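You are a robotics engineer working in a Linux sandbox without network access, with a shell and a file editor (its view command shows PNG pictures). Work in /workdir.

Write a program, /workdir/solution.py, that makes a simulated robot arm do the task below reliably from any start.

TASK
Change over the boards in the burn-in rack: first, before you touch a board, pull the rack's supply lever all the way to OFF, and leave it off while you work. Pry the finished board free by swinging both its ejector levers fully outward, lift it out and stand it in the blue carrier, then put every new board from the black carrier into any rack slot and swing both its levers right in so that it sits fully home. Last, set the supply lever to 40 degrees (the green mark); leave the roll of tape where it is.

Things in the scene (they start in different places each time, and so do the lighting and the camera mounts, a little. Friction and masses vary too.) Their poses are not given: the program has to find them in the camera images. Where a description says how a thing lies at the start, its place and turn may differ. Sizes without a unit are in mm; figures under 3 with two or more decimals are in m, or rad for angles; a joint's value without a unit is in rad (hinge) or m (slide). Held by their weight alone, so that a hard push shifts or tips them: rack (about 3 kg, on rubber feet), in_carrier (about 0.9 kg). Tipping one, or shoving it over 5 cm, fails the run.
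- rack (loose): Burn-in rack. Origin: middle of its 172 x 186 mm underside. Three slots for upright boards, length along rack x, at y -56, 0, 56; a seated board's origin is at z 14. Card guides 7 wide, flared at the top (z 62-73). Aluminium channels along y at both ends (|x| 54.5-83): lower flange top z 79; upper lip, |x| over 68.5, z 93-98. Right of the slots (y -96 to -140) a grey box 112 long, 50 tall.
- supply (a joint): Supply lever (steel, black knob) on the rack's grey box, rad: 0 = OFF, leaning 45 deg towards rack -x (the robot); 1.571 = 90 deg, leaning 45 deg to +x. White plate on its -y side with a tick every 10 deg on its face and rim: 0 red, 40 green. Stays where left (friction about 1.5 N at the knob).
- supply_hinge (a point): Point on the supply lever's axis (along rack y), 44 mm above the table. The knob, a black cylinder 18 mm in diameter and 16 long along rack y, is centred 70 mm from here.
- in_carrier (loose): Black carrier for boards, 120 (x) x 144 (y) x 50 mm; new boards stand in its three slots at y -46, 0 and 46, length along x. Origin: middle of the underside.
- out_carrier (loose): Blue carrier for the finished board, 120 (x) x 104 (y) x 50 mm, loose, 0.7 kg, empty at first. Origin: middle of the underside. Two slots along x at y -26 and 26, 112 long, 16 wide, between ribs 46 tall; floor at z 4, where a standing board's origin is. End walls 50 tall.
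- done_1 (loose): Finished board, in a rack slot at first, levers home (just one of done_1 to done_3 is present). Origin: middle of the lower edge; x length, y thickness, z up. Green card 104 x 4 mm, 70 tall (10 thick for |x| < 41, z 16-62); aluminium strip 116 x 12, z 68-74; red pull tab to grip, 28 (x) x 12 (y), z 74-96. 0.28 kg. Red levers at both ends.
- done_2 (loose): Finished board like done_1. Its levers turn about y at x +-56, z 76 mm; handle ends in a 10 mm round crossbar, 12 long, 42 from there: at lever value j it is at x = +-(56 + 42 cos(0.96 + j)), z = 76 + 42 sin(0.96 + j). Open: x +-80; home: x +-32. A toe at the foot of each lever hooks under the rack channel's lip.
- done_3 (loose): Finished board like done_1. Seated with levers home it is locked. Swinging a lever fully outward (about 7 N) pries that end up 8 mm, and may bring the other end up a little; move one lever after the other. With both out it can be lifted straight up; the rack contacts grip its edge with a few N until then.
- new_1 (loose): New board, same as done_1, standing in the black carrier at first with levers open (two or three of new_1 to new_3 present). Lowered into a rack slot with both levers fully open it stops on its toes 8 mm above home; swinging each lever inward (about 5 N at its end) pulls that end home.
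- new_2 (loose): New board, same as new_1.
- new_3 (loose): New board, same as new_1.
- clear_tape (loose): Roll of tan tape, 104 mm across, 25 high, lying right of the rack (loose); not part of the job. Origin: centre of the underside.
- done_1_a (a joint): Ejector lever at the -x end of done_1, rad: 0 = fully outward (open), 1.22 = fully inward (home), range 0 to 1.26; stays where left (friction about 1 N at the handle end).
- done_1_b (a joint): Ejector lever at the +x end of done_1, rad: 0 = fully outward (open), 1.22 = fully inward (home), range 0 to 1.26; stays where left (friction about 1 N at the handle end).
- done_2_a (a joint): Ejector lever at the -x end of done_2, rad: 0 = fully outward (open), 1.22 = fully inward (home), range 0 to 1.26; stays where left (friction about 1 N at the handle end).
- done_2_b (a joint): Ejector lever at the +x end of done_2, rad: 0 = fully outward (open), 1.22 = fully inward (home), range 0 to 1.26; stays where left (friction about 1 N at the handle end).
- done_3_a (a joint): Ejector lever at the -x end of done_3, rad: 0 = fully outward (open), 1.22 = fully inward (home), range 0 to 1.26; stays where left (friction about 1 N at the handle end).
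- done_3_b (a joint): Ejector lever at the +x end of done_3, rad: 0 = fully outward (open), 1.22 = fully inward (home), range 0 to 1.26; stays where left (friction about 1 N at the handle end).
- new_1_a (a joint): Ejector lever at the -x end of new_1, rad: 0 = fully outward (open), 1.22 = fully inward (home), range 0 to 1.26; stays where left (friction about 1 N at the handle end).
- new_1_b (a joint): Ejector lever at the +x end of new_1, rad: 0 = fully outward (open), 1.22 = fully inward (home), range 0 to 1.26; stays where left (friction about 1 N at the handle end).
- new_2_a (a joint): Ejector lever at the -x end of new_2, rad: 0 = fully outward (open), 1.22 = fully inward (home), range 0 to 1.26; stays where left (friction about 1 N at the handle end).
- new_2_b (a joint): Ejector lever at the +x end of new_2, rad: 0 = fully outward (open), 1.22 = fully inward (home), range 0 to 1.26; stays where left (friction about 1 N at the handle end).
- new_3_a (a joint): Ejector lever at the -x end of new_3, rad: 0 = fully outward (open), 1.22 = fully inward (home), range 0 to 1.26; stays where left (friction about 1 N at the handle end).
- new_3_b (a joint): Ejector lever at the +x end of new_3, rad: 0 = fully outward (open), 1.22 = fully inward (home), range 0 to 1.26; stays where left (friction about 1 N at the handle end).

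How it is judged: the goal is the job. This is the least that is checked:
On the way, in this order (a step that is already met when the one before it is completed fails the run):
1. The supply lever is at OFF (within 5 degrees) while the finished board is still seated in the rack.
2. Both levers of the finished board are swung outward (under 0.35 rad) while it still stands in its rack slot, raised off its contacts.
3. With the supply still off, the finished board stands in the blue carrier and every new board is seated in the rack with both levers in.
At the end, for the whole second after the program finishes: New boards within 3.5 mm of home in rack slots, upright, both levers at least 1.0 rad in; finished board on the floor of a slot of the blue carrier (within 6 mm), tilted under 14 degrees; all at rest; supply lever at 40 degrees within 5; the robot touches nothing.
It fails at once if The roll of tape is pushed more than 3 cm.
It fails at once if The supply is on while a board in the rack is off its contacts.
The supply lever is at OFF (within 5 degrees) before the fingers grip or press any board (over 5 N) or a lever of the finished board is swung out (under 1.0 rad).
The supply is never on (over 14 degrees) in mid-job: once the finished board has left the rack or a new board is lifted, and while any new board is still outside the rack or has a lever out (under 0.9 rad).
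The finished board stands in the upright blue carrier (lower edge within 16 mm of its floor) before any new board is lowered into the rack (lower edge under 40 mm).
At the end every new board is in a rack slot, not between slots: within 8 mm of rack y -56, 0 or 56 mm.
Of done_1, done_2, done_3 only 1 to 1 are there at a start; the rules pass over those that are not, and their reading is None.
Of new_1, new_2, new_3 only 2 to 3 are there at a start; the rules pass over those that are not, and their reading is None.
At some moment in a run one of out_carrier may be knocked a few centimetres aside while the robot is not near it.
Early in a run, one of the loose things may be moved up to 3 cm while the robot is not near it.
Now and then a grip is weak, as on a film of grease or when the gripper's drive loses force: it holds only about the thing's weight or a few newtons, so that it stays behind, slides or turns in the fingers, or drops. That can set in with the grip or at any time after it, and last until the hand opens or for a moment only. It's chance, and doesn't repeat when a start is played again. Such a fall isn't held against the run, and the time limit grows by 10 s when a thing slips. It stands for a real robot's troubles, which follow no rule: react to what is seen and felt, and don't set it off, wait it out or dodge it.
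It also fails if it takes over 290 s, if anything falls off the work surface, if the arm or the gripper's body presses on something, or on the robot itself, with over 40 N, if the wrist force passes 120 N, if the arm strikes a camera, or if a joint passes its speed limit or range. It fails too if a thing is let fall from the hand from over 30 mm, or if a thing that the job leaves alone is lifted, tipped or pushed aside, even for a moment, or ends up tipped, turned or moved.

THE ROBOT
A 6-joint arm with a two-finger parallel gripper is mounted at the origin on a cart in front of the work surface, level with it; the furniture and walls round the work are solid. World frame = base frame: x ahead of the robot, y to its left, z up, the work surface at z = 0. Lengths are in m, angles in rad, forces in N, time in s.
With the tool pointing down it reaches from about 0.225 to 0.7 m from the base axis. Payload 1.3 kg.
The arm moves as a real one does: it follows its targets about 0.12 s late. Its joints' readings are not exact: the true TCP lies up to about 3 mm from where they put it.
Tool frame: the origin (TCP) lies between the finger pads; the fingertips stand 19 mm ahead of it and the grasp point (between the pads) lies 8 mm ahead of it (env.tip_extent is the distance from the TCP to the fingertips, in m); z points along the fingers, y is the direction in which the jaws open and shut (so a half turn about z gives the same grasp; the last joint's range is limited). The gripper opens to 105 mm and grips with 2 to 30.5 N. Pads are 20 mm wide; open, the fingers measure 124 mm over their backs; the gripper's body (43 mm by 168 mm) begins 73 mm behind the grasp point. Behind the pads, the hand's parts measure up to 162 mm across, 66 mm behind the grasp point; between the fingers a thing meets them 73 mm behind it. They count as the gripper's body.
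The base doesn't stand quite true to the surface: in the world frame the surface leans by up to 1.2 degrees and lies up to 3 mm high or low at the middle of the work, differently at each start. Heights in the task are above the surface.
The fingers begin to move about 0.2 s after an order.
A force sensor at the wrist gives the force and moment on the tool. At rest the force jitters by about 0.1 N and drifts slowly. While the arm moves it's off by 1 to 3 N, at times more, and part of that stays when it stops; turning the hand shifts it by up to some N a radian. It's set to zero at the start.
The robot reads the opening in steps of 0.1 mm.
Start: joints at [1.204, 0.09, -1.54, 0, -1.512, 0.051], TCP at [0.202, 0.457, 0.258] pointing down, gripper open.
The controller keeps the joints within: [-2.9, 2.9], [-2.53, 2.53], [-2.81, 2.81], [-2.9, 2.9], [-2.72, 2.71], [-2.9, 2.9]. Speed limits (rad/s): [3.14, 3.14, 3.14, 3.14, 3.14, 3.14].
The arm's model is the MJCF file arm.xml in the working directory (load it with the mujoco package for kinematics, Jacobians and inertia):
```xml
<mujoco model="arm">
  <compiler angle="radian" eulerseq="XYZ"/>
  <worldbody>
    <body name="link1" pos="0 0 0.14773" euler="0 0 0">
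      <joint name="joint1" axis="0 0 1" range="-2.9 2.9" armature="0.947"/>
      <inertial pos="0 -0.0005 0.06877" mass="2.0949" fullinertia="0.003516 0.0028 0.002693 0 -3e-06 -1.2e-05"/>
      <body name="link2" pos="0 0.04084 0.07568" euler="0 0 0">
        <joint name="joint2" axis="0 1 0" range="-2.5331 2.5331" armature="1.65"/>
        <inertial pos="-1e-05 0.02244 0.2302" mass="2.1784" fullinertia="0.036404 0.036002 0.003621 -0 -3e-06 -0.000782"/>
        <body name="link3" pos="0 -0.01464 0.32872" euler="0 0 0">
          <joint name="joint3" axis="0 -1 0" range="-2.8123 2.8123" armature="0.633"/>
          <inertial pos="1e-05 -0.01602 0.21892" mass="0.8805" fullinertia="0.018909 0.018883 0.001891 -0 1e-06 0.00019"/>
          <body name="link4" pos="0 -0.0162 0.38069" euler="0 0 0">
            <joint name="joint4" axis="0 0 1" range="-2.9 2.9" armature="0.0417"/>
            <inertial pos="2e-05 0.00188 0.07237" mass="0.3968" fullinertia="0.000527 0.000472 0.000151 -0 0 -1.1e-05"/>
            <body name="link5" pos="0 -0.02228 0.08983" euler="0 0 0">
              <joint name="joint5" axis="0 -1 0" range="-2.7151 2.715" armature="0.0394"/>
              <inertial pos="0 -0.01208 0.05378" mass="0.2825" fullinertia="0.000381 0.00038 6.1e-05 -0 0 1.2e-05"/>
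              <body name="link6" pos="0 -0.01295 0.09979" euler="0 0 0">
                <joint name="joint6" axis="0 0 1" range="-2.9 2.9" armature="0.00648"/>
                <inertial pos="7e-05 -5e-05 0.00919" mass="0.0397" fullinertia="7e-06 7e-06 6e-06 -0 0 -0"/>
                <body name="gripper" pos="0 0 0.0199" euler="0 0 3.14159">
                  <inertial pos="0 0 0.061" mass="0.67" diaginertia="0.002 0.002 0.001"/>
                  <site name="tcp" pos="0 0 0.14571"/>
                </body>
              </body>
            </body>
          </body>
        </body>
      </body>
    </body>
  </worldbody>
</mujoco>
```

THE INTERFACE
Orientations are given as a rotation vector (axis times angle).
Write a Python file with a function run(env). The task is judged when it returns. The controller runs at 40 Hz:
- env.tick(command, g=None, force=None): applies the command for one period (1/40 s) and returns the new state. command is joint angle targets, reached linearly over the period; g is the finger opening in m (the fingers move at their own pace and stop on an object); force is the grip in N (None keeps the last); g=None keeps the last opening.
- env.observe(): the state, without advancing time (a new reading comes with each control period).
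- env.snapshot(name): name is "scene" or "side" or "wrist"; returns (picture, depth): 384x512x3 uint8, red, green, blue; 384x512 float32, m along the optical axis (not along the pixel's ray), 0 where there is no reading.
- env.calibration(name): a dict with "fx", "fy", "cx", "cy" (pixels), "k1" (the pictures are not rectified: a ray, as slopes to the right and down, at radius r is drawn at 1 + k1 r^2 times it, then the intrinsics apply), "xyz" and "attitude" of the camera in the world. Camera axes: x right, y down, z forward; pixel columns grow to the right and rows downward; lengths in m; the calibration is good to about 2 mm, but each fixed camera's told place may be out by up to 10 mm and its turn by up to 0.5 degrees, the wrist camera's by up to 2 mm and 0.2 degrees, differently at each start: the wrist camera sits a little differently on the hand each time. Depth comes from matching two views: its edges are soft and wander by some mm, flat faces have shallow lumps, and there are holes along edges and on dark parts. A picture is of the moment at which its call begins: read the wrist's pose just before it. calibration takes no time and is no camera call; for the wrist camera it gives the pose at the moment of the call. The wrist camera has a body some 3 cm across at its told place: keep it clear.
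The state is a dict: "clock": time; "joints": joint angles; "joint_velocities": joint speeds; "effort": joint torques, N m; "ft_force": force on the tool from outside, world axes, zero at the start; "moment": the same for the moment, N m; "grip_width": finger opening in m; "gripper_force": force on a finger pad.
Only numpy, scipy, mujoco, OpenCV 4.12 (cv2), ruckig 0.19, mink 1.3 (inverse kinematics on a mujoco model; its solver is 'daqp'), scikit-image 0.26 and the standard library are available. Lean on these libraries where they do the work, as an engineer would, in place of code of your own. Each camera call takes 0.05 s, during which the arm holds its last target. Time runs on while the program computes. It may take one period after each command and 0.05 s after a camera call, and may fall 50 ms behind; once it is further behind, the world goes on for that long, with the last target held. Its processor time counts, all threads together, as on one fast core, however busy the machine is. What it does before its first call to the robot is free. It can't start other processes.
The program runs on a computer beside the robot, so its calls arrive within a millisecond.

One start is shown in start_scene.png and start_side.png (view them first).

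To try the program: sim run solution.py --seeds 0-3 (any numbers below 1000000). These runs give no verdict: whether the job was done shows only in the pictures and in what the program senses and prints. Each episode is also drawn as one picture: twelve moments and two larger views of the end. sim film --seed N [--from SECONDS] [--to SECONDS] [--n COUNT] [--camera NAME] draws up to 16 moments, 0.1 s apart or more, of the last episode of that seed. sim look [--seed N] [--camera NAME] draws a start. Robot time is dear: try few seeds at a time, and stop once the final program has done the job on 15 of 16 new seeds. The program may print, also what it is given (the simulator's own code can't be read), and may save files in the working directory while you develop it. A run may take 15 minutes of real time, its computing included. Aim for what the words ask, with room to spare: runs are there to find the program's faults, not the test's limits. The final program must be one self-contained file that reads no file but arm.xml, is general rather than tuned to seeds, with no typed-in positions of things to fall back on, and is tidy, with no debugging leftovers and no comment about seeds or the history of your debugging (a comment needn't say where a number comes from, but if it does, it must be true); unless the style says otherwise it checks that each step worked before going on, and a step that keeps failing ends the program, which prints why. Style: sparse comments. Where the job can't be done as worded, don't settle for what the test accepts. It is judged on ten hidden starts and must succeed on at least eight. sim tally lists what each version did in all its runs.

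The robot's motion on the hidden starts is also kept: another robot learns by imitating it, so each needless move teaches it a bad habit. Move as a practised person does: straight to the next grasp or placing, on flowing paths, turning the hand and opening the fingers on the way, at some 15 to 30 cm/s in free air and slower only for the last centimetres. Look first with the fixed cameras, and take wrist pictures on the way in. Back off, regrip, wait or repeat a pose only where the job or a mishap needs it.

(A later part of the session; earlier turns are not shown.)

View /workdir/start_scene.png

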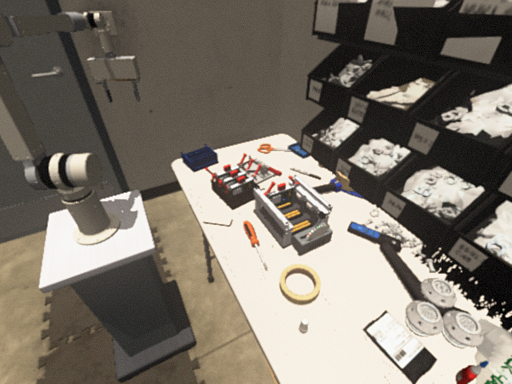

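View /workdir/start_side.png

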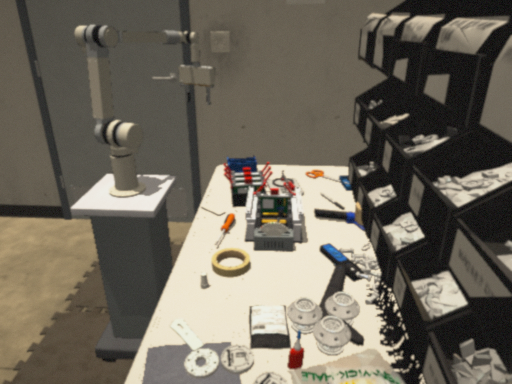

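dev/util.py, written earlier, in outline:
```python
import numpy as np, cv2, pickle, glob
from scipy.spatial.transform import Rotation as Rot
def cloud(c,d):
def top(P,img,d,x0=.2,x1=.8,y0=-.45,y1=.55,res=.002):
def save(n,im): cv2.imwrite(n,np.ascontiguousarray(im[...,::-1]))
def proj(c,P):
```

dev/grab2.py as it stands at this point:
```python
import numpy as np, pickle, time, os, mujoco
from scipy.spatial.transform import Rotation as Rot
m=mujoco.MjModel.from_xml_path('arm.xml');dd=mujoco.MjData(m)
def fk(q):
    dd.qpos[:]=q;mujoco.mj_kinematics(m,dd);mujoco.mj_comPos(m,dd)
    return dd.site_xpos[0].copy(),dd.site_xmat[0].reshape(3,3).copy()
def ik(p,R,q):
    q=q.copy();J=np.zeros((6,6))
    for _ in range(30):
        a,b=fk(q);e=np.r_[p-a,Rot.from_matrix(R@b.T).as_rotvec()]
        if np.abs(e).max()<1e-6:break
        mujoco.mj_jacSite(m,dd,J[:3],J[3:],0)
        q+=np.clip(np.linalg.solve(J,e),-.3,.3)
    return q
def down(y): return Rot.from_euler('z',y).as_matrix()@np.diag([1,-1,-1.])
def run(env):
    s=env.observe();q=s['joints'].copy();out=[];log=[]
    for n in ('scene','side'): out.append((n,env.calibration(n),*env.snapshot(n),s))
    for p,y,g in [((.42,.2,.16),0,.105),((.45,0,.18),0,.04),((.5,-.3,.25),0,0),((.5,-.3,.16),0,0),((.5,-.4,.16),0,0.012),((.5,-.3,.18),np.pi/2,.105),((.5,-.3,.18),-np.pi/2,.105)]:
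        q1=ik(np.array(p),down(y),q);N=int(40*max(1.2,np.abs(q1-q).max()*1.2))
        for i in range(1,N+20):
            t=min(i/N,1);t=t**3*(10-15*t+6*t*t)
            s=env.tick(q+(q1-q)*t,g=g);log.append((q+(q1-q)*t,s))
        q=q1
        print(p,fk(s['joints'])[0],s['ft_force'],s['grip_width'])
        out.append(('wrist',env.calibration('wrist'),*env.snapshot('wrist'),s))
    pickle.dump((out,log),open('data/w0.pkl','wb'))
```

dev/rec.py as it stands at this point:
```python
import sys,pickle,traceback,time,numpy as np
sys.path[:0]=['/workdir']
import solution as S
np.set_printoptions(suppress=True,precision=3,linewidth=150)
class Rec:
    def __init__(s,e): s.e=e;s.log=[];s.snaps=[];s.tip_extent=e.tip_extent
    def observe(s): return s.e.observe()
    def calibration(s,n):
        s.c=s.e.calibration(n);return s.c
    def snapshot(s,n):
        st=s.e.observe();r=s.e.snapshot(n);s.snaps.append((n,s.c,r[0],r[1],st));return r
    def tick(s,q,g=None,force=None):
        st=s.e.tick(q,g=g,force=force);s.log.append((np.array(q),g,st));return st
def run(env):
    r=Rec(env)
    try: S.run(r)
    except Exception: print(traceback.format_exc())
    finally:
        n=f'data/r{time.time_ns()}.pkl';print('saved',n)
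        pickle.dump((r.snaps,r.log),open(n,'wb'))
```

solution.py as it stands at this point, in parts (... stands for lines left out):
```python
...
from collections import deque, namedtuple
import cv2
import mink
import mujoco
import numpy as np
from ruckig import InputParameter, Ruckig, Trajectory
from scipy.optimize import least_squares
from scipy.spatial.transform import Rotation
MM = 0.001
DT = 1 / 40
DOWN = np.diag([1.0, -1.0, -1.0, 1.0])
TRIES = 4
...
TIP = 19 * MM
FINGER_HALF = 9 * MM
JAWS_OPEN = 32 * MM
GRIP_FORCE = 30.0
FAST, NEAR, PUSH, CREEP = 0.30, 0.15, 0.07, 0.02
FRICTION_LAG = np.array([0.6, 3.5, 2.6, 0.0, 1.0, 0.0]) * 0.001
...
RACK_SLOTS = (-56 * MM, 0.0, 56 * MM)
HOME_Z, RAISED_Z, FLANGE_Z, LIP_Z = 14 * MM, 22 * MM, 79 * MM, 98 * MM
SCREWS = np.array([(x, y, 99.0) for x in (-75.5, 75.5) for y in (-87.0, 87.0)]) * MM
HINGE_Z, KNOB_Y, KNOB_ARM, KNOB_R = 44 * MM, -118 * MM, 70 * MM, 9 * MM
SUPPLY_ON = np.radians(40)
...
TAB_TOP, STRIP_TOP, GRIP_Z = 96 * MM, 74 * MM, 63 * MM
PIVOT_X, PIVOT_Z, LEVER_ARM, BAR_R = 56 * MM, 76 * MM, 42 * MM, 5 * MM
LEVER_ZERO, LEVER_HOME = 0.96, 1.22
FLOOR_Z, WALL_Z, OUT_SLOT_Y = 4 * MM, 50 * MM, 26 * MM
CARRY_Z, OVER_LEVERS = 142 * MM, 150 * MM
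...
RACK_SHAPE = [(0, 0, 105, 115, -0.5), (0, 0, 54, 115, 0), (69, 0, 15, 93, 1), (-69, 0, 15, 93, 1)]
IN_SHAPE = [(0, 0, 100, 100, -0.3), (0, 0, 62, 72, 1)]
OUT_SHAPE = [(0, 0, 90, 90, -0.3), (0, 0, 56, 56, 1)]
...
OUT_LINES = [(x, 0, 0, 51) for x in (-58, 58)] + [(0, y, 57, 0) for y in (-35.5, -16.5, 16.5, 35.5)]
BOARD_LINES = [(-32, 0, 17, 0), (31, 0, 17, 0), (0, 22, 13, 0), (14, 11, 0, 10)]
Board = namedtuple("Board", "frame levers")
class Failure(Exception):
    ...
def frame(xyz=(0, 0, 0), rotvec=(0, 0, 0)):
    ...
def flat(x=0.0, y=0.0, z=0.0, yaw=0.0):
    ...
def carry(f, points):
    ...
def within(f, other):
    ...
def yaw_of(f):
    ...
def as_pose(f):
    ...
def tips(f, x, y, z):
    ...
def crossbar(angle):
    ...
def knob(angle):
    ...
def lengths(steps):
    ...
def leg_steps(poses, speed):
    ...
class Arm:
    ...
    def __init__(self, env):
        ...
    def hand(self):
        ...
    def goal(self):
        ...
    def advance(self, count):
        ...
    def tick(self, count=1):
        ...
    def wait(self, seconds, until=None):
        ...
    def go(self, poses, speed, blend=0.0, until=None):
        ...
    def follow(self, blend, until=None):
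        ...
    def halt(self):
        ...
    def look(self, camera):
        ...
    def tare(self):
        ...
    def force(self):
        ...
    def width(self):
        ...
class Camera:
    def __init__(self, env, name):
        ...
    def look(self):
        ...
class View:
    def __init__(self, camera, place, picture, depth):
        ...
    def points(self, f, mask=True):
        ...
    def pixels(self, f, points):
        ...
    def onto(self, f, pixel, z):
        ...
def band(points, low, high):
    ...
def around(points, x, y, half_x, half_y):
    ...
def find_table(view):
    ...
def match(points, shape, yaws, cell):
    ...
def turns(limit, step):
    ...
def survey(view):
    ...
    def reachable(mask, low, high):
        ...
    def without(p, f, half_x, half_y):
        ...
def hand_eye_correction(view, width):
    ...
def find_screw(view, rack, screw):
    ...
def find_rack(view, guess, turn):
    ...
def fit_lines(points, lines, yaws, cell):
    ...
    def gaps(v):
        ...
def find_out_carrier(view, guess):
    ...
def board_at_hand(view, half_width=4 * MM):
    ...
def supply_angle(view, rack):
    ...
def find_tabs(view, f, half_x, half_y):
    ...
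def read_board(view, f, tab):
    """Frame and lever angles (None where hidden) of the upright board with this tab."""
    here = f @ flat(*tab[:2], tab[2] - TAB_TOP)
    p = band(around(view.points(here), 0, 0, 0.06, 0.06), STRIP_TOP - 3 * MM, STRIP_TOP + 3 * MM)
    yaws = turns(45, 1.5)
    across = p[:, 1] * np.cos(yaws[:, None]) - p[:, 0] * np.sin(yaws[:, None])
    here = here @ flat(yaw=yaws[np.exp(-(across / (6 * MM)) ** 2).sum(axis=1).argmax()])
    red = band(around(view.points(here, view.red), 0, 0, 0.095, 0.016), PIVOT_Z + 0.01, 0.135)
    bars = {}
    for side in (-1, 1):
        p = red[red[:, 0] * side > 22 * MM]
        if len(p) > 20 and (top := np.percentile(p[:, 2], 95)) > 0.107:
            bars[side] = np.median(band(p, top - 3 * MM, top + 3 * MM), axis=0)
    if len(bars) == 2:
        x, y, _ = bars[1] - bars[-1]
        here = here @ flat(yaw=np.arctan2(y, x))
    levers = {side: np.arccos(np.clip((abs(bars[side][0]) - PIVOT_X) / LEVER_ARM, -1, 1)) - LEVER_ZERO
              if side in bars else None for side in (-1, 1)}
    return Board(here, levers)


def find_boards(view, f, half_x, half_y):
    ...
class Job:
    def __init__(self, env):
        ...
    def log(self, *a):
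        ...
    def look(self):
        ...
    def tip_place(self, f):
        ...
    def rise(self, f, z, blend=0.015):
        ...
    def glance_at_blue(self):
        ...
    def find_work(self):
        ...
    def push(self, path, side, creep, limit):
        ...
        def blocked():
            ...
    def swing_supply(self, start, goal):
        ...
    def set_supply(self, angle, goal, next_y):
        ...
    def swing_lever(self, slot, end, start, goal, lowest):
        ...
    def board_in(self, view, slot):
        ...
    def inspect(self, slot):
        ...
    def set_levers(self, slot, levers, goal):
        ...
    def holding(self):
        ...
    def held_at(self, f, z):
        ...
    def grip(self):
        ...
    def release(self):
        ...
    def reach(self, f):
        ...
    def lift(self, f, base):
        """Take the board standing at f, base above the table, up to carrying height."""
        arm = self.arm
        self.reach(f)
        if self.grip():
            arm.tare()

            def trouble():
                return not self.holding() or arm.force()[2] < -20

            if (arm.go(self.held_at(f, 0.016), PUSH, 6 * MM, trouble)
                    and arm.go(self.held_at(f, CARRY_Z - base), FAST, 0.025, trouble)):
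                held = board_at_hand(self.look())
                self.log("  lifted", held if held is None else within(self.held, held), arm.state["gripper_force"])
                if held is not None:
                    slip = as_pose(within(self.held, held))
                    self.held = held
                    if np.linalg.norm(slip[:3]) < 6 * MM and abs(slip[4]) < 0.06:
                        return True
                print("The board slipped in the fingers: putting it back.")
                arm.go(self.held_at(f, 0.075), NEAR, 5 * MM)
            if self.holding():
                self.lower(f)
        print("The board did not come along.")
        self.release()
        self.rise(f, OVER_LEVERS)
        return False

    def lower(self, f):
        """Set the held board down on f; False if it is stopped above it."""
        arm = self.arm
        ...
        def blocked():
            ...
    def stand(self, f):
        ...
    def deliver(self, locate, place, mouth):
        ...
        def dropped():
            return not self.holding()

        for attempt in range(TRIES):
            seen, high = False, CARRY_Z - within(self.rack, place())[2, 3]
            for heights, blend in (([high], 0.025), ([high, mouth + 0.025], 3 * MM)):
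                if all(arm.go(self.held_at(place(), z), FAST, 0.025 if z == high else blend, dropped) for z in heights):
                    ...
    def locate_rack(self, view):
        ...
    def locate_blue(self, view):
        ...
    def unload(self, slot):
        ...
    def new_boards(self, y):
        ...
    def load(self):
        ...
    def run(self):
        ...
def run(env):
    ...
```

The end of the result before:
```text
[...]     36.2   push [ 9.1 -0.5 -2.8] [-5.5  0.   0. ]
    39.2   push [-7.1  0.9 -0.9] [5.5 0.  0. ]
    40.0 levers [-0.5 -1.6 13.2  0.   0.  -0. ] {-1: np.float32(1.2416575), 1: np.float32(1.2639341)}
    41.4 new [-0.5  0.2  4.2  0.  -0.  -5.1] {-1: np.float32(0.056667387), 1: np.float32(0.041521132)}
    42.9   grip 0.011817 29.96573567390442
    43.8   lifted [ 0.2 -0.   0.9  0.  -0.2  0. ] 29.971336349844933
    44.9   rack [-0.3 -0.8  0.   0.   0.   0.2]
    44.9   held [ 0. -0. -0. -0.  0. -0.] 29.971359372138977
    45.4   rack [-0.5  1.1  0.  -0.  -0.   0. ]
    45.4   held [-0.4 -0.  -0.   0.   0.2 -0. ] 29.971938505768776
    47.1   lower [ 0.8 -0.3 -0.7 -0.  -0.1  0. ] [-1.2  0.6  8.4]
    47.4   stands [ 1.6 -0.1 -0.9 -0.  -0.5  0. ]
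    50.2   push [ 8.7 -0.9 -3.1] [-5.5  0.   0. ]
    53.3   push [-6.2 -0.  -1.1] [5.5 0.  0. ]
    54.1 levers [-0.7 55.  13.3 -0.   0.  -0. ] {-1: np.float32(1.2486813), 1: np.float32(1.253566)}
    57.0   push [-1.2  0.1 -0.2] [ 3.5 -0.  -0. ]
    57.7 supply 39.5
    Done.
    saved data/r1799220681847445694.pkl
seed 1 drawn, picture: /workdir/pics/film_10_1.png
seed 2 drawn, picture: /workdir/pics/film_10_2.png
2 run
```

```bash
cd /workdir; python dev/plot.py - 0 41
```

View /workdir/pics/t.png

View /workdir/pics/film_10_2.png

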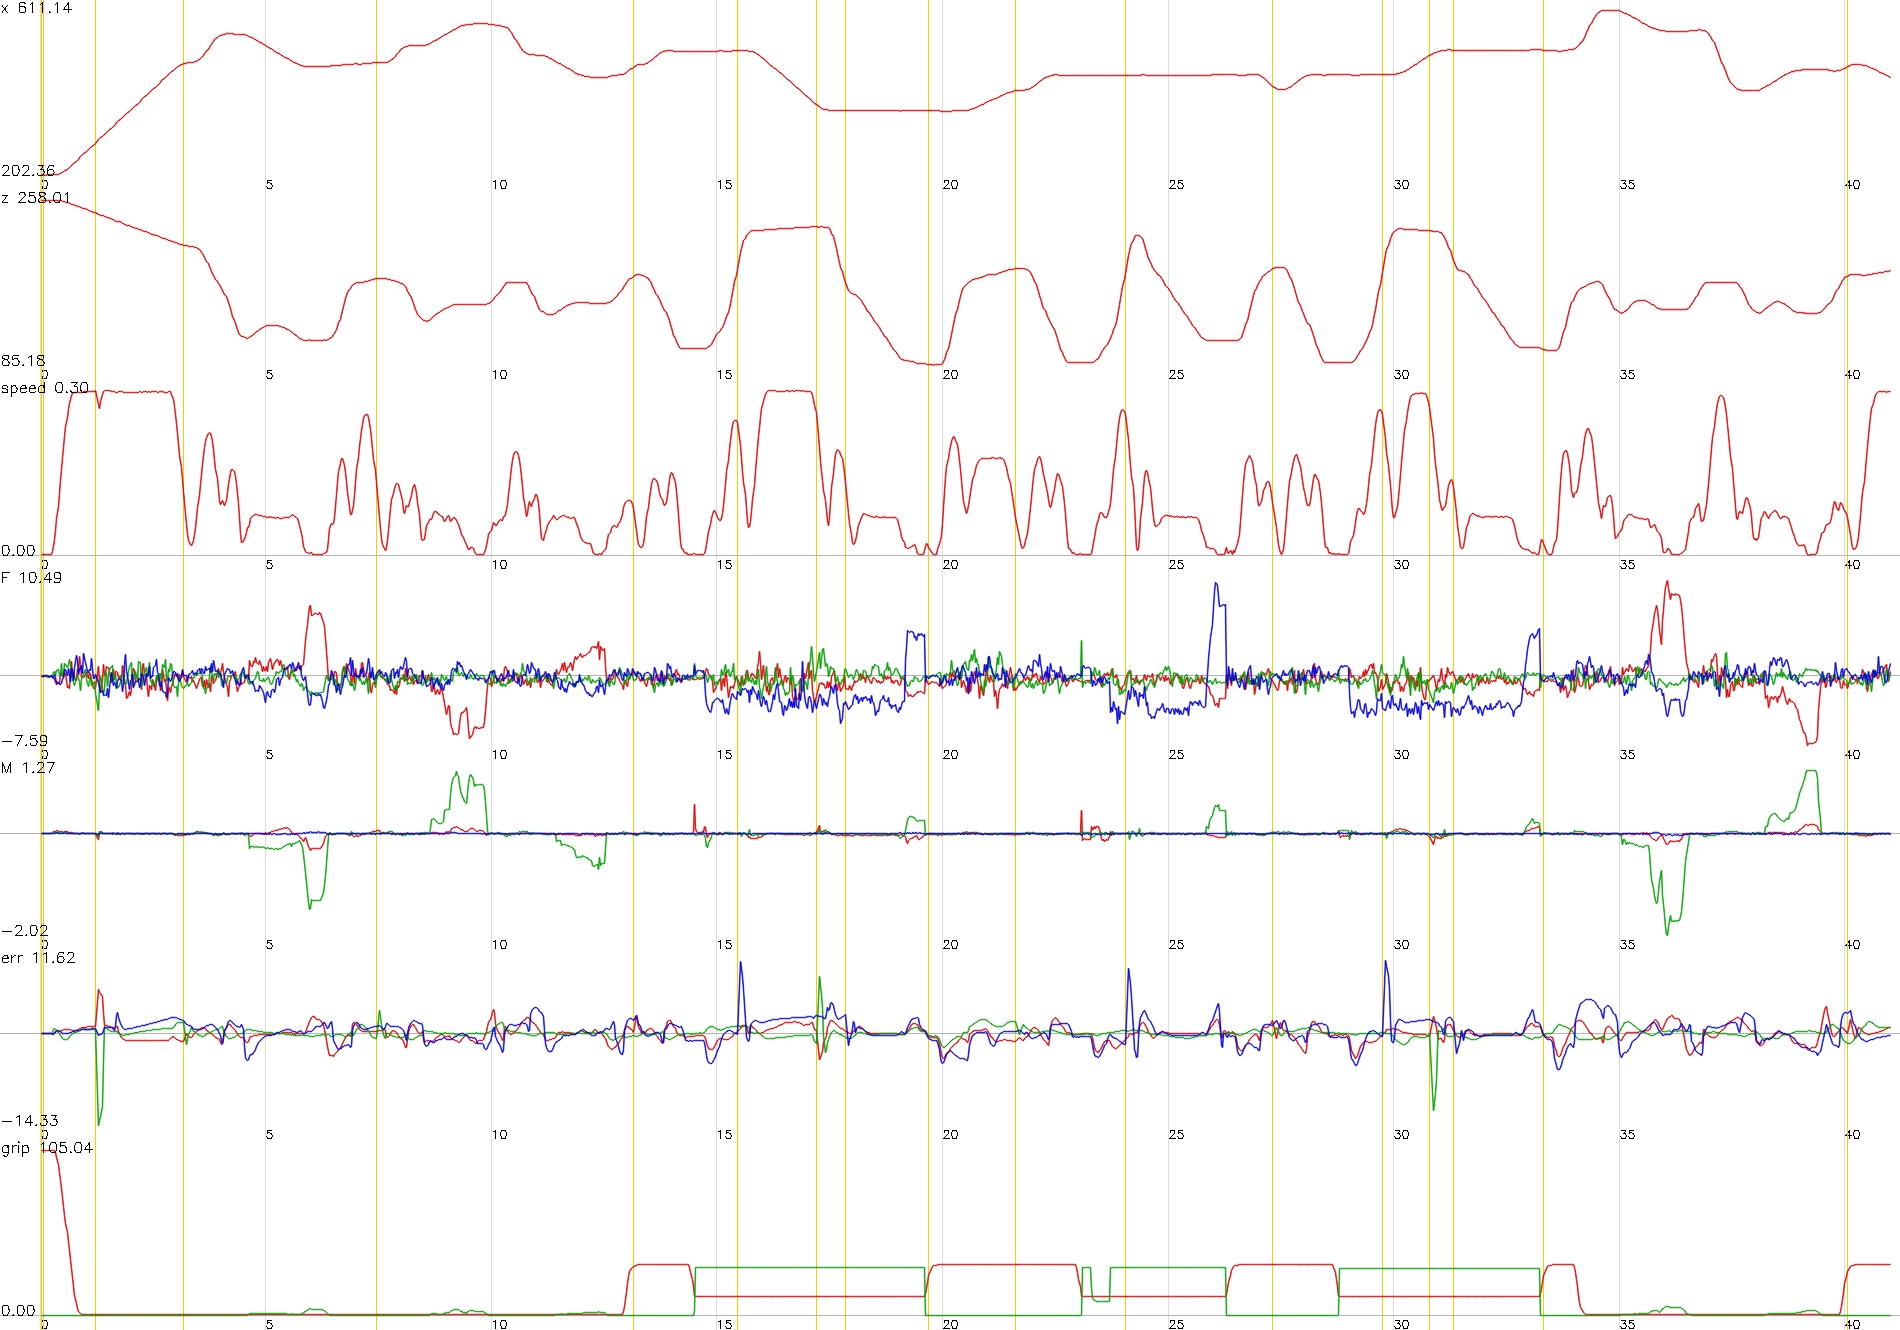

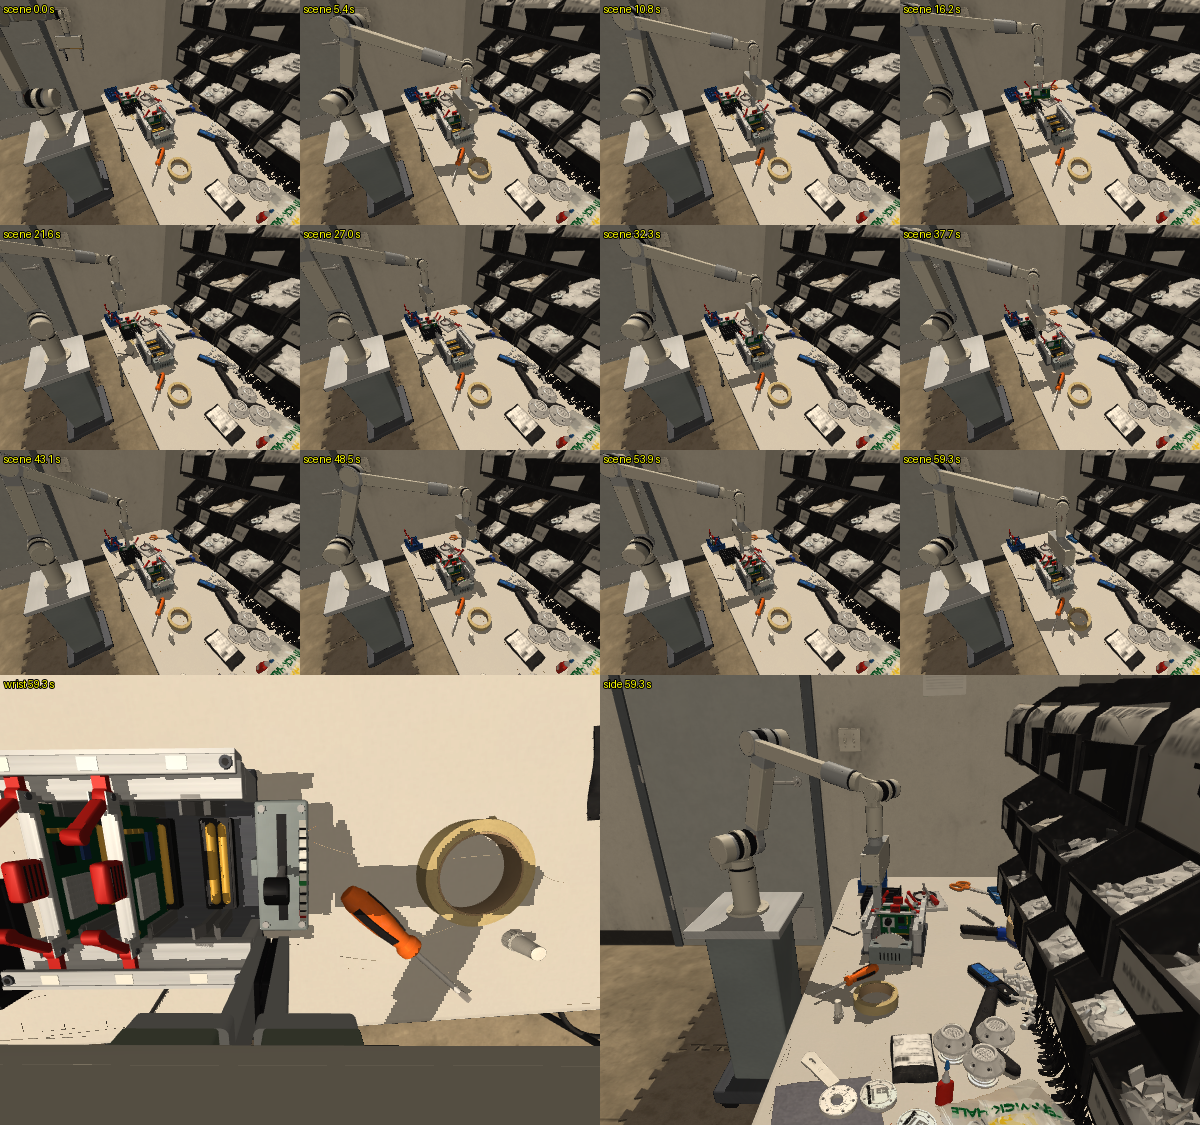

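```bash
cd /workdir; cat > dev/edit4.py <<'E'
s=open('solution.py').read()
def rep(a,b,n=1):
    global s
    assert s.count(a)>=1,a
    s=s.replace(a,b)
a=s.index('            def trouble():');b=s.index('        print("The board did not come along.")')
s=s[:a]+'''            def trouble():
                return not self.holding() or arm.state["gripper_force"] < GRIP_FORCE / 2 or arm.force()[2] < -20

            free = (arm.go(self.held_at(f, 0.016), PUSH, 6 * MM, trouble)
                    and arm.go(self.held_at(f, CARRY_Z - base), FAST, 0.05, trouble))
            if self.holding():
                view = self.look()
                held = board_at_hand(view)
                self.log("  lifted", free, held if held is None else within(self.held, held), arm.state["gripper_force"])
                if held is not None:
                    slip = as_pose(within(self.held, held))
                    self.held = held
                    if free and np.linalg.norm(slip[:3]) < 8 * MM and abs(slip[4]) < 0.1:
                        return True
                height = within(f, view.hand @ self.held)[2, 3]
                if height > 4 * MM:
                    arm.go(self.held_at(f, min(height, 0.07)), NEAR, 5 * MM)
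                    self.lower(f)
'''+s[b:]
rep("(([high], 0.025), ([high, mouth + 0.025], 3 * MM))","(([high], 0.05), ([high, mouth + 0.025], 0.012))")
rep("0.025 if z == high else blend","0.05 if z == high else blend")
rep('''        if len(p) > 20 and (top := np.percentile(p[:, 2], 95)) > 0.107:
            bars[side] = np.median(band(p, top - 3 * MM, top + 3 * MM), axis=0)
''','''        if len(p) > 20:
            top = np.percentile(p[:, 2], 95)
            bar = np.median(band(p, top - 3 * MM, top + 3 * MM), axis=0)
            if abs(np.hypot(abs(bar[0]) - PIVOT_X, top - BAR_R - PIVOT_Z) - LEVER_ARM) < 4.5 * MM:
                bars[side] = bar
''')
open('solution.py','w').write(s)
E
python dev/edit4.py
cat > dev/weak.py <<'E'
import sys; sys.path[:0]=['dev','.']
from util import *
from grab2 import fk
np.set_printoptions(suppress=True,precision=2,linewidth=170)
for f in sys.argv[1:]:
    snaps,log=pickle.load(open(f,'rb'));on=False;t0=0
    for i,(q,g,s) in enumerate(log):
        if g==0 and s['gripper_force']>25 and not on: on=True;t0=s['clock']
        if g!=0: on=False
        if on and s['gripper_force']<25:
            print(f,'gripped',t0)
            for q,g,s in log[i-2:i+24:1]: print('  ',s['clock'],(fk(s['joints'])[0]*1000).round(),s['ft_force'],round(s['gripper_force'],1),round(s['grip_width']*1000,1))
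            on=False;
            break
E
python dev/weak.py data/r1799220681847445694.pkl; sim run dev/rec.py --seeds 3-8 > /tmp/o; grep -v -E "push|support|held|grip 0.0118|  rack \[|new \[" /tmp/o
```

```text
data/r1799220681847445694.pkl gripped 23.1
   23.25 [449.  23.  88.] [-0.49 -0.74  0.87] 30.0 11.8
   23.275 [449.  23.  88.] [-0.68 -0.85  0.8 ] 30.0 11.8
   23.3 [449.  23.  88.] [-0.05  0.5  -0.18] 17.0 11.9
   23.325 [449.  23.  88.] [ 0.01  0.26 -1.21] 11.1 11.9
   23.35 [449.  23.  88.] [ 0.2  -0.03 -0.56] 9.6 11.9
   23.375 [448.  23.  89.] [-0.09  0.95 -0.64] 9.1 11.9
   23.4 [448.  23.  90.] [-0.39  0.71 -1.08] 8.9 11.9
   23.425 [448.  23.  91.] [-0.48  0.16 -0.92] 8.9 11.9
   23.45 [448.  23.  92.] [-0.32  0.14 -0.3 ] 8.9 11.9
   23.475 [448.  23.  94.] [-0.26  0.63 -0.72] 8.9 11.9
   23.5 [448.  23.  96.] [-0.7  -0.57 -0.13] 8.9 11.9
   23.525 [448.  23.  98.] [-1.18 -0.34 -0.56] 8.9 11.9
   23.55 [449.  23. 100.] [-0.08 -1.33 -0.88] 8.9 11.9
   23.575 [449.  23. 102.] [ 0.08 -0.85 -0.17] 8.9 11.9
   23.6 [449.  23. 103.] [ 0.28 -1.06 -0.04] 8.9 11.9
   23.625 [450.  23. 105.] [ 0.05 -0.47 -0.67] 8.9 11.9
   23.65 [450.  23. 107.] [ 0.34 -0.62 -0.86] 8.9 11.9
   23.675 [450.  23. 109.] [ 0.03 -0.22 -0.79] 8.9 11.9
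   23.7 [450.  23. 111.] [ 0.16 -0.45 -0.63] 8.9 11.9
   23.725 [449.  23. 113.] [ 0.07  0.08 -4.06] 30.0 11.7
   23.75 [449.  23. 116.] [ 0.67  0.39 -3.53] 30.0 11.7
   23.775 [448.  23. 119.] [ 0.77  0.76 -3.91] 30.0 11.7
   23.8 [448.  23. 122.] [-0.05 -0.8  -2.82] 30.0 11.7
   23.825 [448.  23. 126.] [-0.22 -1.11 -3.66] 30.0 11.7
   23.85 [448.  23. 131.] [ 0.16 -0.89 -3.64] 30.0 11.7
   23.875 [448.  23. 136.] [-0.46 -0.39 -5.28] 30.0 11.7
seed 3: ran (68.43 s, 0.11 s of it while the program computed)
  peaks (forces smoothed over 0.04 s; joint_speed as a share of its limit): {'wrist_N': 14.5, 'joint_speed': 0.42}
  printed:
    1.4 glance [455. 190.   0.   0.   0.   0.] [461.9 200.6   1.5   0.7  -1.  -30.3]
    3.6 rack [ 0.7  6.1  0.3  0.   0.  -2.8] [ 549.3 -321.4    1.6    0.3   -1.1    1.2]
    8.4 supply 0.0
    14.1 levers [-2.1 53.9 21.1  0.   0.   0. ] {-1: np.float32(0.03584802), 1: np.float32(0.052213013)}
    16.3   lifted True [ 0.4 -0.   1.5  0.  -0.2  0. ] 29.98745821416378
    18.1   blue [ 2.4 -0.5  0.   0.   0.  -0.1]
    18.6   blue [ 0.3  1.1 -0.   0.   0.  -0.2]
    20.2   lower [-0.1 -0.  -1.5 -0.   0.  -0. ] [-1.9 -0.9  7.4]
    20.5   stands [ 0.6  0.8 -1.7  0.1 -0.3 -0. ]
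    24.8   lifted True [-0.1 -0.   0.8  0.  -0.4  0. ] 29.98364433646202
    28.0   lower [ 0.2 -0.3 -1.1 -0.  -0.   0. ] [-1.2  0.6  5.5]
    28.3   stands [ 0.6 -0.4 -1.2 -0.1 -0.4  0. ]
    35.0 levers [  0.8 -56.5  13.2  -0.    0.   -0. ] {-1: np.float32(1.2200308), 1: np.float32(1.2978101)}
    38.9   lifted True [ 0.1 -0.   0.6  0.  -0.2  0. ] 29.992567598819733
    40.0   rack None
    42.1   lower [ 0.3 -0.3 -1.3 -0.  -0.   0. ] [-0.3  0.8  5.7]
    42.4   stands [ 0.9 -0.3 -1.4 -0.  -0.4 -0. ]
    49.1 levers [ 0.6 -0.6 13.   0.   0.   0. ] {-1: np.float32(1.2072804), 1: np.float32(1.267796)}
    52.9   lifted True [-0.2 -0.   0.6  0.  -0.3  0. ] 29.98087026178837
    56.1   lower [ 0.1 -0.7 -1.1 -0.  -0.  -0.1] [-1.3  0.4  6.4]
    56.4   stands [ 2.8 -0.2 -1.8  0.  -1.8 -0. ]
    63.1 levers [ 1.1 54.8 13.2  0.   0.  -0. ] {-1: np.float32(1.2182465), 1: np.float32(1.2468641)}
    66.7 supply 39.75
    Done.
    saved data/r1799220898420101823.pkl
seed 4: ran (53.05 s, 0.1 s of it while the program computed)
  peaks (forces smoothed over 0.04 s; joint_speed as a share of its limit): {'wrist_N': 11.05, 'joint_speed': 0.56}
  printed:
    1.3 glance [460. 205.   0.   0.   0.   0.] [470.9 208.1   1.1  -0.5   0.5 -48.7]
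    3.2 rack [ 9.4 -1.8  0.9  0.  -0.  -0.3] [ 571.  -212.1    3.    -0.2    0.7   -4.3]
    7.6 supply -0.5
    13.3 levers [ -1.8 -56.1  21.2  -0.   -0.   -0. ] {-1: np.float32(0.041346848), 1: np.float32(0.036778986)}
    15.5   lifted True [ 0.4 -0.   1.8  0.  -0.2  0. ] 29.984881728887558
    17.3   blue [18.3  6.8  0.  -0.  -0.  -0.7]
    17.9   blue [ 0.8  0.6  0.  -0.  -0.   0.1]
    19.4   lower [ 0.4  1.1  0.2  0.1 -0.  -0. ] [-2.5 -0.5 11.1]
    19.8   stands [ 0.4  0.6  0.   0.1 -0.3 -0. ]
    23.8   lifted True [-0.3 -0.   1.   0.  -0.1  0. ] 29.99676078557968
    26.9   lower [ 0.7 -0.3 -0.6 -0.  -0.1  0. ] [-1.6  0.7  8.1]
    27.2   stands [ 0.9 -0.1 -0.6 -0.  -0.2  0. ]
    33.9 levers [ 0.1 -0.3 13.2  0.  -0.   0. ] {-1: np.float32(1.259131), 1: np.float32(1.2541904)}
    37.6   lifted True [ 0.2 -0.   1.2  0.  -0.3  0. ] 29.989165663719177
    40.7   lower [ 0.7 -0.2 -0.7 -0.  -0.1  0. ] [-0.9 -0.1  7.8]
    41.0   stands [ 1.4 -0.  -0.6 -0.  -0.2  0. ]
    47.8 levers [-0.3 56.4 13.4 -0.  -0.  -0. ] {-1: np.float32(1.2660992), 1: np.float32(1.2570584)}
    51.4 supply 39.75
    Done.
    saved data/r1799220863280954959.pkl
seed 5: ran (67.5 s)
  peaks (forces smoothed over 0.04 s; joint_speed as a share of its limit): {'wrist_N': 12.02, 'joint_speed': 0.43}
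  printed:
    1.2 glance [455. 235.   0.   0.   0.   0.] [445.1 177.6   4.8   0.8  -0.7  78.2]
    3.5 rack [-0.8  4.1  0.7 -0.  -0.   1.8] [ 554.6 -300.3   -2.     0.9    0.    -2.2]
    8.0 supply -0.5
    13.7 levers [-1.8 55.1 21.2 -0.   0.   0. ] {-1: np.float32(0.042987287), 1: np.float32(0.05892557)}
    15.8   lifted True [ 0.2 -0.   1.8  0.  -0.1  0. ] 29.982758313417435
    17.5   blue [-2.  -0.7  0.   0.   0.   0.1]
    18.1   blue [ 1.6 -0.1  0.  -0.   0.  -0.2]
    19.6   lower [ 0.3 -0.5  0.1 -0.  -0.   0. ] [-1.7 -2.  13.2]
    19.9   stands [ 0.5 -0.3 -0.1 -0.  -0.3 -0. ]
    24.1   lifted True [-0.2 -0.   1.2  0.  -0.2  0. ] 29.995228350162506
    27.3   lower [-0.  -0.8 -0.6 -0.  -0.  -0.1] [-1.8  1.4  7. ]
    27.6   stands [ 0.6 -0.6 -0.7 -0.  -0.3 -0. ]
    34.4 levers [  1.7 -56.7  13.4   0.   -0.   -0. ] {-1: np.float32(1.2353086), 1: np.float32(1.2768202)}
    38.1   lifted True [-0.7 -0.   0.9  0.  -0.   0. ] 29.99985247850418
    41.3   lower [ 0.1 -0.8 -0.8 -0.  -0.  -0. ] [-1.2  0.8  7.5]
    41.6   stands [ 0.6 -0.7 -0.9 -0.  -0.3 -0. ]
    48.4 levers [ 0.2 -1.3 13.2 -0.  -0.   0. ] {-1: np.float32(1.2650373), 1: np.float32(1.2613149)}
    52.1   lifted True [-0.3 -0.   1.1  0.  -0.1  0. ] 29.989672601222992
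    55.3   lower [ 0.6 -0.4 -0.6 -0.  -0.1  0. ] [-1.6  0.3  7.4]
    55.6   stands [ 1.  -0.1 -0.7 -0.  -0.3  0. ]
    62.3 levers [ 2.2 55.5 13.2 -0.  -0.   0. ] {-1: np.float32(1.2304606), 1: np.float32(1.2692497)}
    65.9 supply 40.0
    Done.
    saved data/r1799220919737602935.pkl
seed 6: ran (53.33 s, 0.07 s of it while the program computed)
  peaks (forces smoothed over 0.04 s; joint_speed as a share of its limit): {'wrist_N': 10.62, 'joint_speed': 0.45}
  printed:
    1.3 glance [470. 210.   0.   0.   0.   0.] [469.9 210.6   4.6   0.4   0.7  37.6]
    3.5 rack [-2.7 -3.   1.2  0.  -0.  -1. ] [ 572.3 -288.     3.8    0.2    0.9   -1. ]
    7.3 supply -0.25
    13.1 levers [ -1.4 -57.7  21.2   0.    0.   -0. ] {-1: np.float32(0.017814338), 1: np.float32(0.052167237)}
    15.2   lifted True [ 1.6 -0.   2.2  0.  -1.6  0. ] 29.999936521053314
    17.4   blue [24.9 31.8  0.   0.  -0.  -0.2]
    18.1   blue [ 1.3 -0.6  0.   0.   0.   0.3]
    19.6   lower [ 0.8 -0.1  0.6 -0.  -0.1 -0. ] [-1.5 -0.6 10.8]
    19.9   stands [ 1.  -0.1  0.5 -0.  -0.4 -0. ]
    24.3   lifted True [ 0.1 -0.   2.   0.  -0.1  0. ] 29.988869726657867
    27.3   lower [ 0.5 -0.6 -0.2 -0.1 -0.1  0. ] [-1.9  0.7  8.4]
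    27.6   stands [ 0.5 -0.5 -0.2 -0.1 -0.   0. ]
    34.4 levers [ 0.8  0.1 13.4  0.  -0.  -0. ] {-1: np.float32(1.2359612), 1: np.float32(1.2662632)}
    38.0   lifted True [ 1.  -0.   2.   0.  -0.2  0. ] 29.99841883778572
    41.0   lower [ 0.7 -0.3 -0.2 -0.  -0.1  0. ] [-1.9  1.3  8.5]
    41.3   stands [ 0.9 -0.3 -0.3 -0.  -0.1  0. ]
    48.0 levers [ 1.2 56.4 13.5 -0.   0.  -0. ] {-1: np.float32(1.2355025), 1: np.float32(1.2738943)}
    51.6 supply 40.5
    Done.
    saved data/r1799220863064320324.pkl
seed 7: ran (51.96 s, 0.06 s of it while the program computed)
  peaks (forces smoothed over 0.04 s; joint_speed as a share of its limit): {'wrist_N': 12.11, 'joint_speed': 0.31}
  printed:
    1.4 glance [430. 160.   0.   0.   0.   0.] [434.6 173.2   7.2   0.8  -0.6   9.7]
    3.2 rack [ 7.9  7.2  0.7  0.   0.  -2.8] [ 522.9 -212.9    3.     0.9   -0.4   -2.8]
    7.4 supply 0.0
    13.1 levers [-1.6 -1.1 21.2  0.   0.   0. ] {-1: np.float32(0.033042967), 1: np.float32(0.049316347)}
    15.3   lifted True [ 0.1 -0.   1.5  0.  -0.2  0. ] 29.97238665819168
    16.9   blue [-49.5  24.1   0.    0.   -0.   -0.3]
    17.6   blue [ 1.5  0.8  0.   0.  -0.   0.6]
    19.1   lower [ 0.5  0.1  0.1 -0.  -0.   0. ] [-1.9 -1.8 11.9]
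    19.4   stands [ 0.2 -0.  -0.1 -0.  -0.3  0. ]
    23.6   lifted True [-0.2 -0.   1.4  0.  -0.2  0. ] 29.900863766670227
    24.3   rack None
    26.4   lower [ 0.5 -0.3 -0.8 -0.  -0.   0. ] [-1.8  1.2  8.1]
    26.7   stands [ 1.1 -0.2 -0.9 -0.1 -0.2  0. ]
    33.4 levers [-0.3 -1.6 13.2  0.  -0.  -0. ] {-1: np.float32(1.2466922), 1: np.float32(1.2699256)}
    36.9   lifted True [ 0.4 -0.   1.   0.  -0.1  0. ] 29.991506338119507
    39.7   lower [ 0.6 -0.3 -0.8 -0.  -0.  -0. ] [-1.9 -0.3  8.2]
    40.0   stands [ 1.2 -0.2 -0.9 -0.  -0.2  0. ]
    46.7 levers [ 0.6 54.8 13.3  0.  -0.   0. ] {-1: np.float32(1.2413056), 1: np.float32(1.2571058)}
    50.3 supply 39.75
    Done.
    saved data/r1799220995396319618.pkl
seed 8: ran (67.59 s, 0.07 s of it while the program computed)
  peaks (forces smoothed over 0.04 s; joint_speed as a share of its limit): {'wrist_N': 11.85, 'joint_speed': 0.6}
  printed:
    1.3 glance [400. 200.   0.   0.   0.   0.] [398.4 188.5   2.2  -0.3   0.2 -40.6]
    3.5 rack [-6.3  1.6  0.4  0.  -0.  -0.5] [ 583.5 -263.4    2.5   -0.2    0.4    3.5]
    7.8 supply -0.5
    13.4 levers [-1.9 53.8 21.3 -0.   0.   0. ] {-1: np.float32(0.04047495), 1: np.float32(0.046595037)}
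    15.6   lifted True [ 0.2 -0.   1.5  0.  -0.1  0. ] 29.975644424557686
    17.3   blue [ 1.1 -1.5  0.   0.   0.   0.4]
    17.8   blue [-0.2  0.9  0.  -0.  -0.   0.3]
    19.3   lower [ 0.2  0.4  0.3  0.  -0.   0. ] [-1.9 -0.9 12.1]
    19.6   stands [-0.4  0.1  0.2 -0.   0.  -0. ]
    23.6   lifted True [-0.6 -0.   1.   0.  -0.3  0. ] 29.99875634908676
    26.9   lower [ 0.4 -0.1 -0.9 -0.  -0.   0. ] [-2.4  1.   7.2]
    27.2   stands [ 1.3 -0.1 -1.  -0.  -0.5  0. ]
    34.0 levers [  0.7 -55.   13.2   0.   -0.    0. ] {-1: np.float32(1.2255464), 1: np.float32(1.2910314)}
    37.9   lifted True [ 0.3 -0.   0.9  0.  -0.2  0. ] 29.966436624526978
    41.1   lower [ 0.4 -0.2 -0.9 -0.  -0.   0. ] [-1.2  0.8  6.4]
    41.5   stands [ 1.1 -0.1 -1.1 -0.  -0.4  0. ]
    48.2 levers [ 0.8 -0.  13.2 -0.   0.   0. ] {-1: np.float32(1.236773), 1: np.float32(1.2808168)}
    52.0   lifted True [ 0.3 -0.   0.8  0.  -0.3  0. ] 29.967031851410866
    55.3   lower [ 0.5 -0.3 -0.9 -0.  -0.   0. ] [-1.8  1.3  7.3]
    55.6   stands [ 0.9 -0.1 -1.  -0.  -0.2  0. ]
    62.3 levers [ 0.9 55.6 13.3  0.   0.   0. ] {-1: np.float32(1.2373631), 1: np.float32(1.2682827)}
    65.9 supply 39.5
    Done.
    saved data/r1799221053299446965.pkl
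seed 3 drawn, picture: /workdir/pics/film_16_3.png
seed 4 drawn, picture: /workdir/pics/film_16_4.png
seed 5 drawn, picture: /workdir/pics/film_16_5.png
seed 6 drawn, picture: /workdir/pics/film_16_6.png
seed 7 drawn, picture: /workdir/pics/film_16_7.png
seed 8 drawn, picture: /workdir/pics/film_16_8.png
6 run
```

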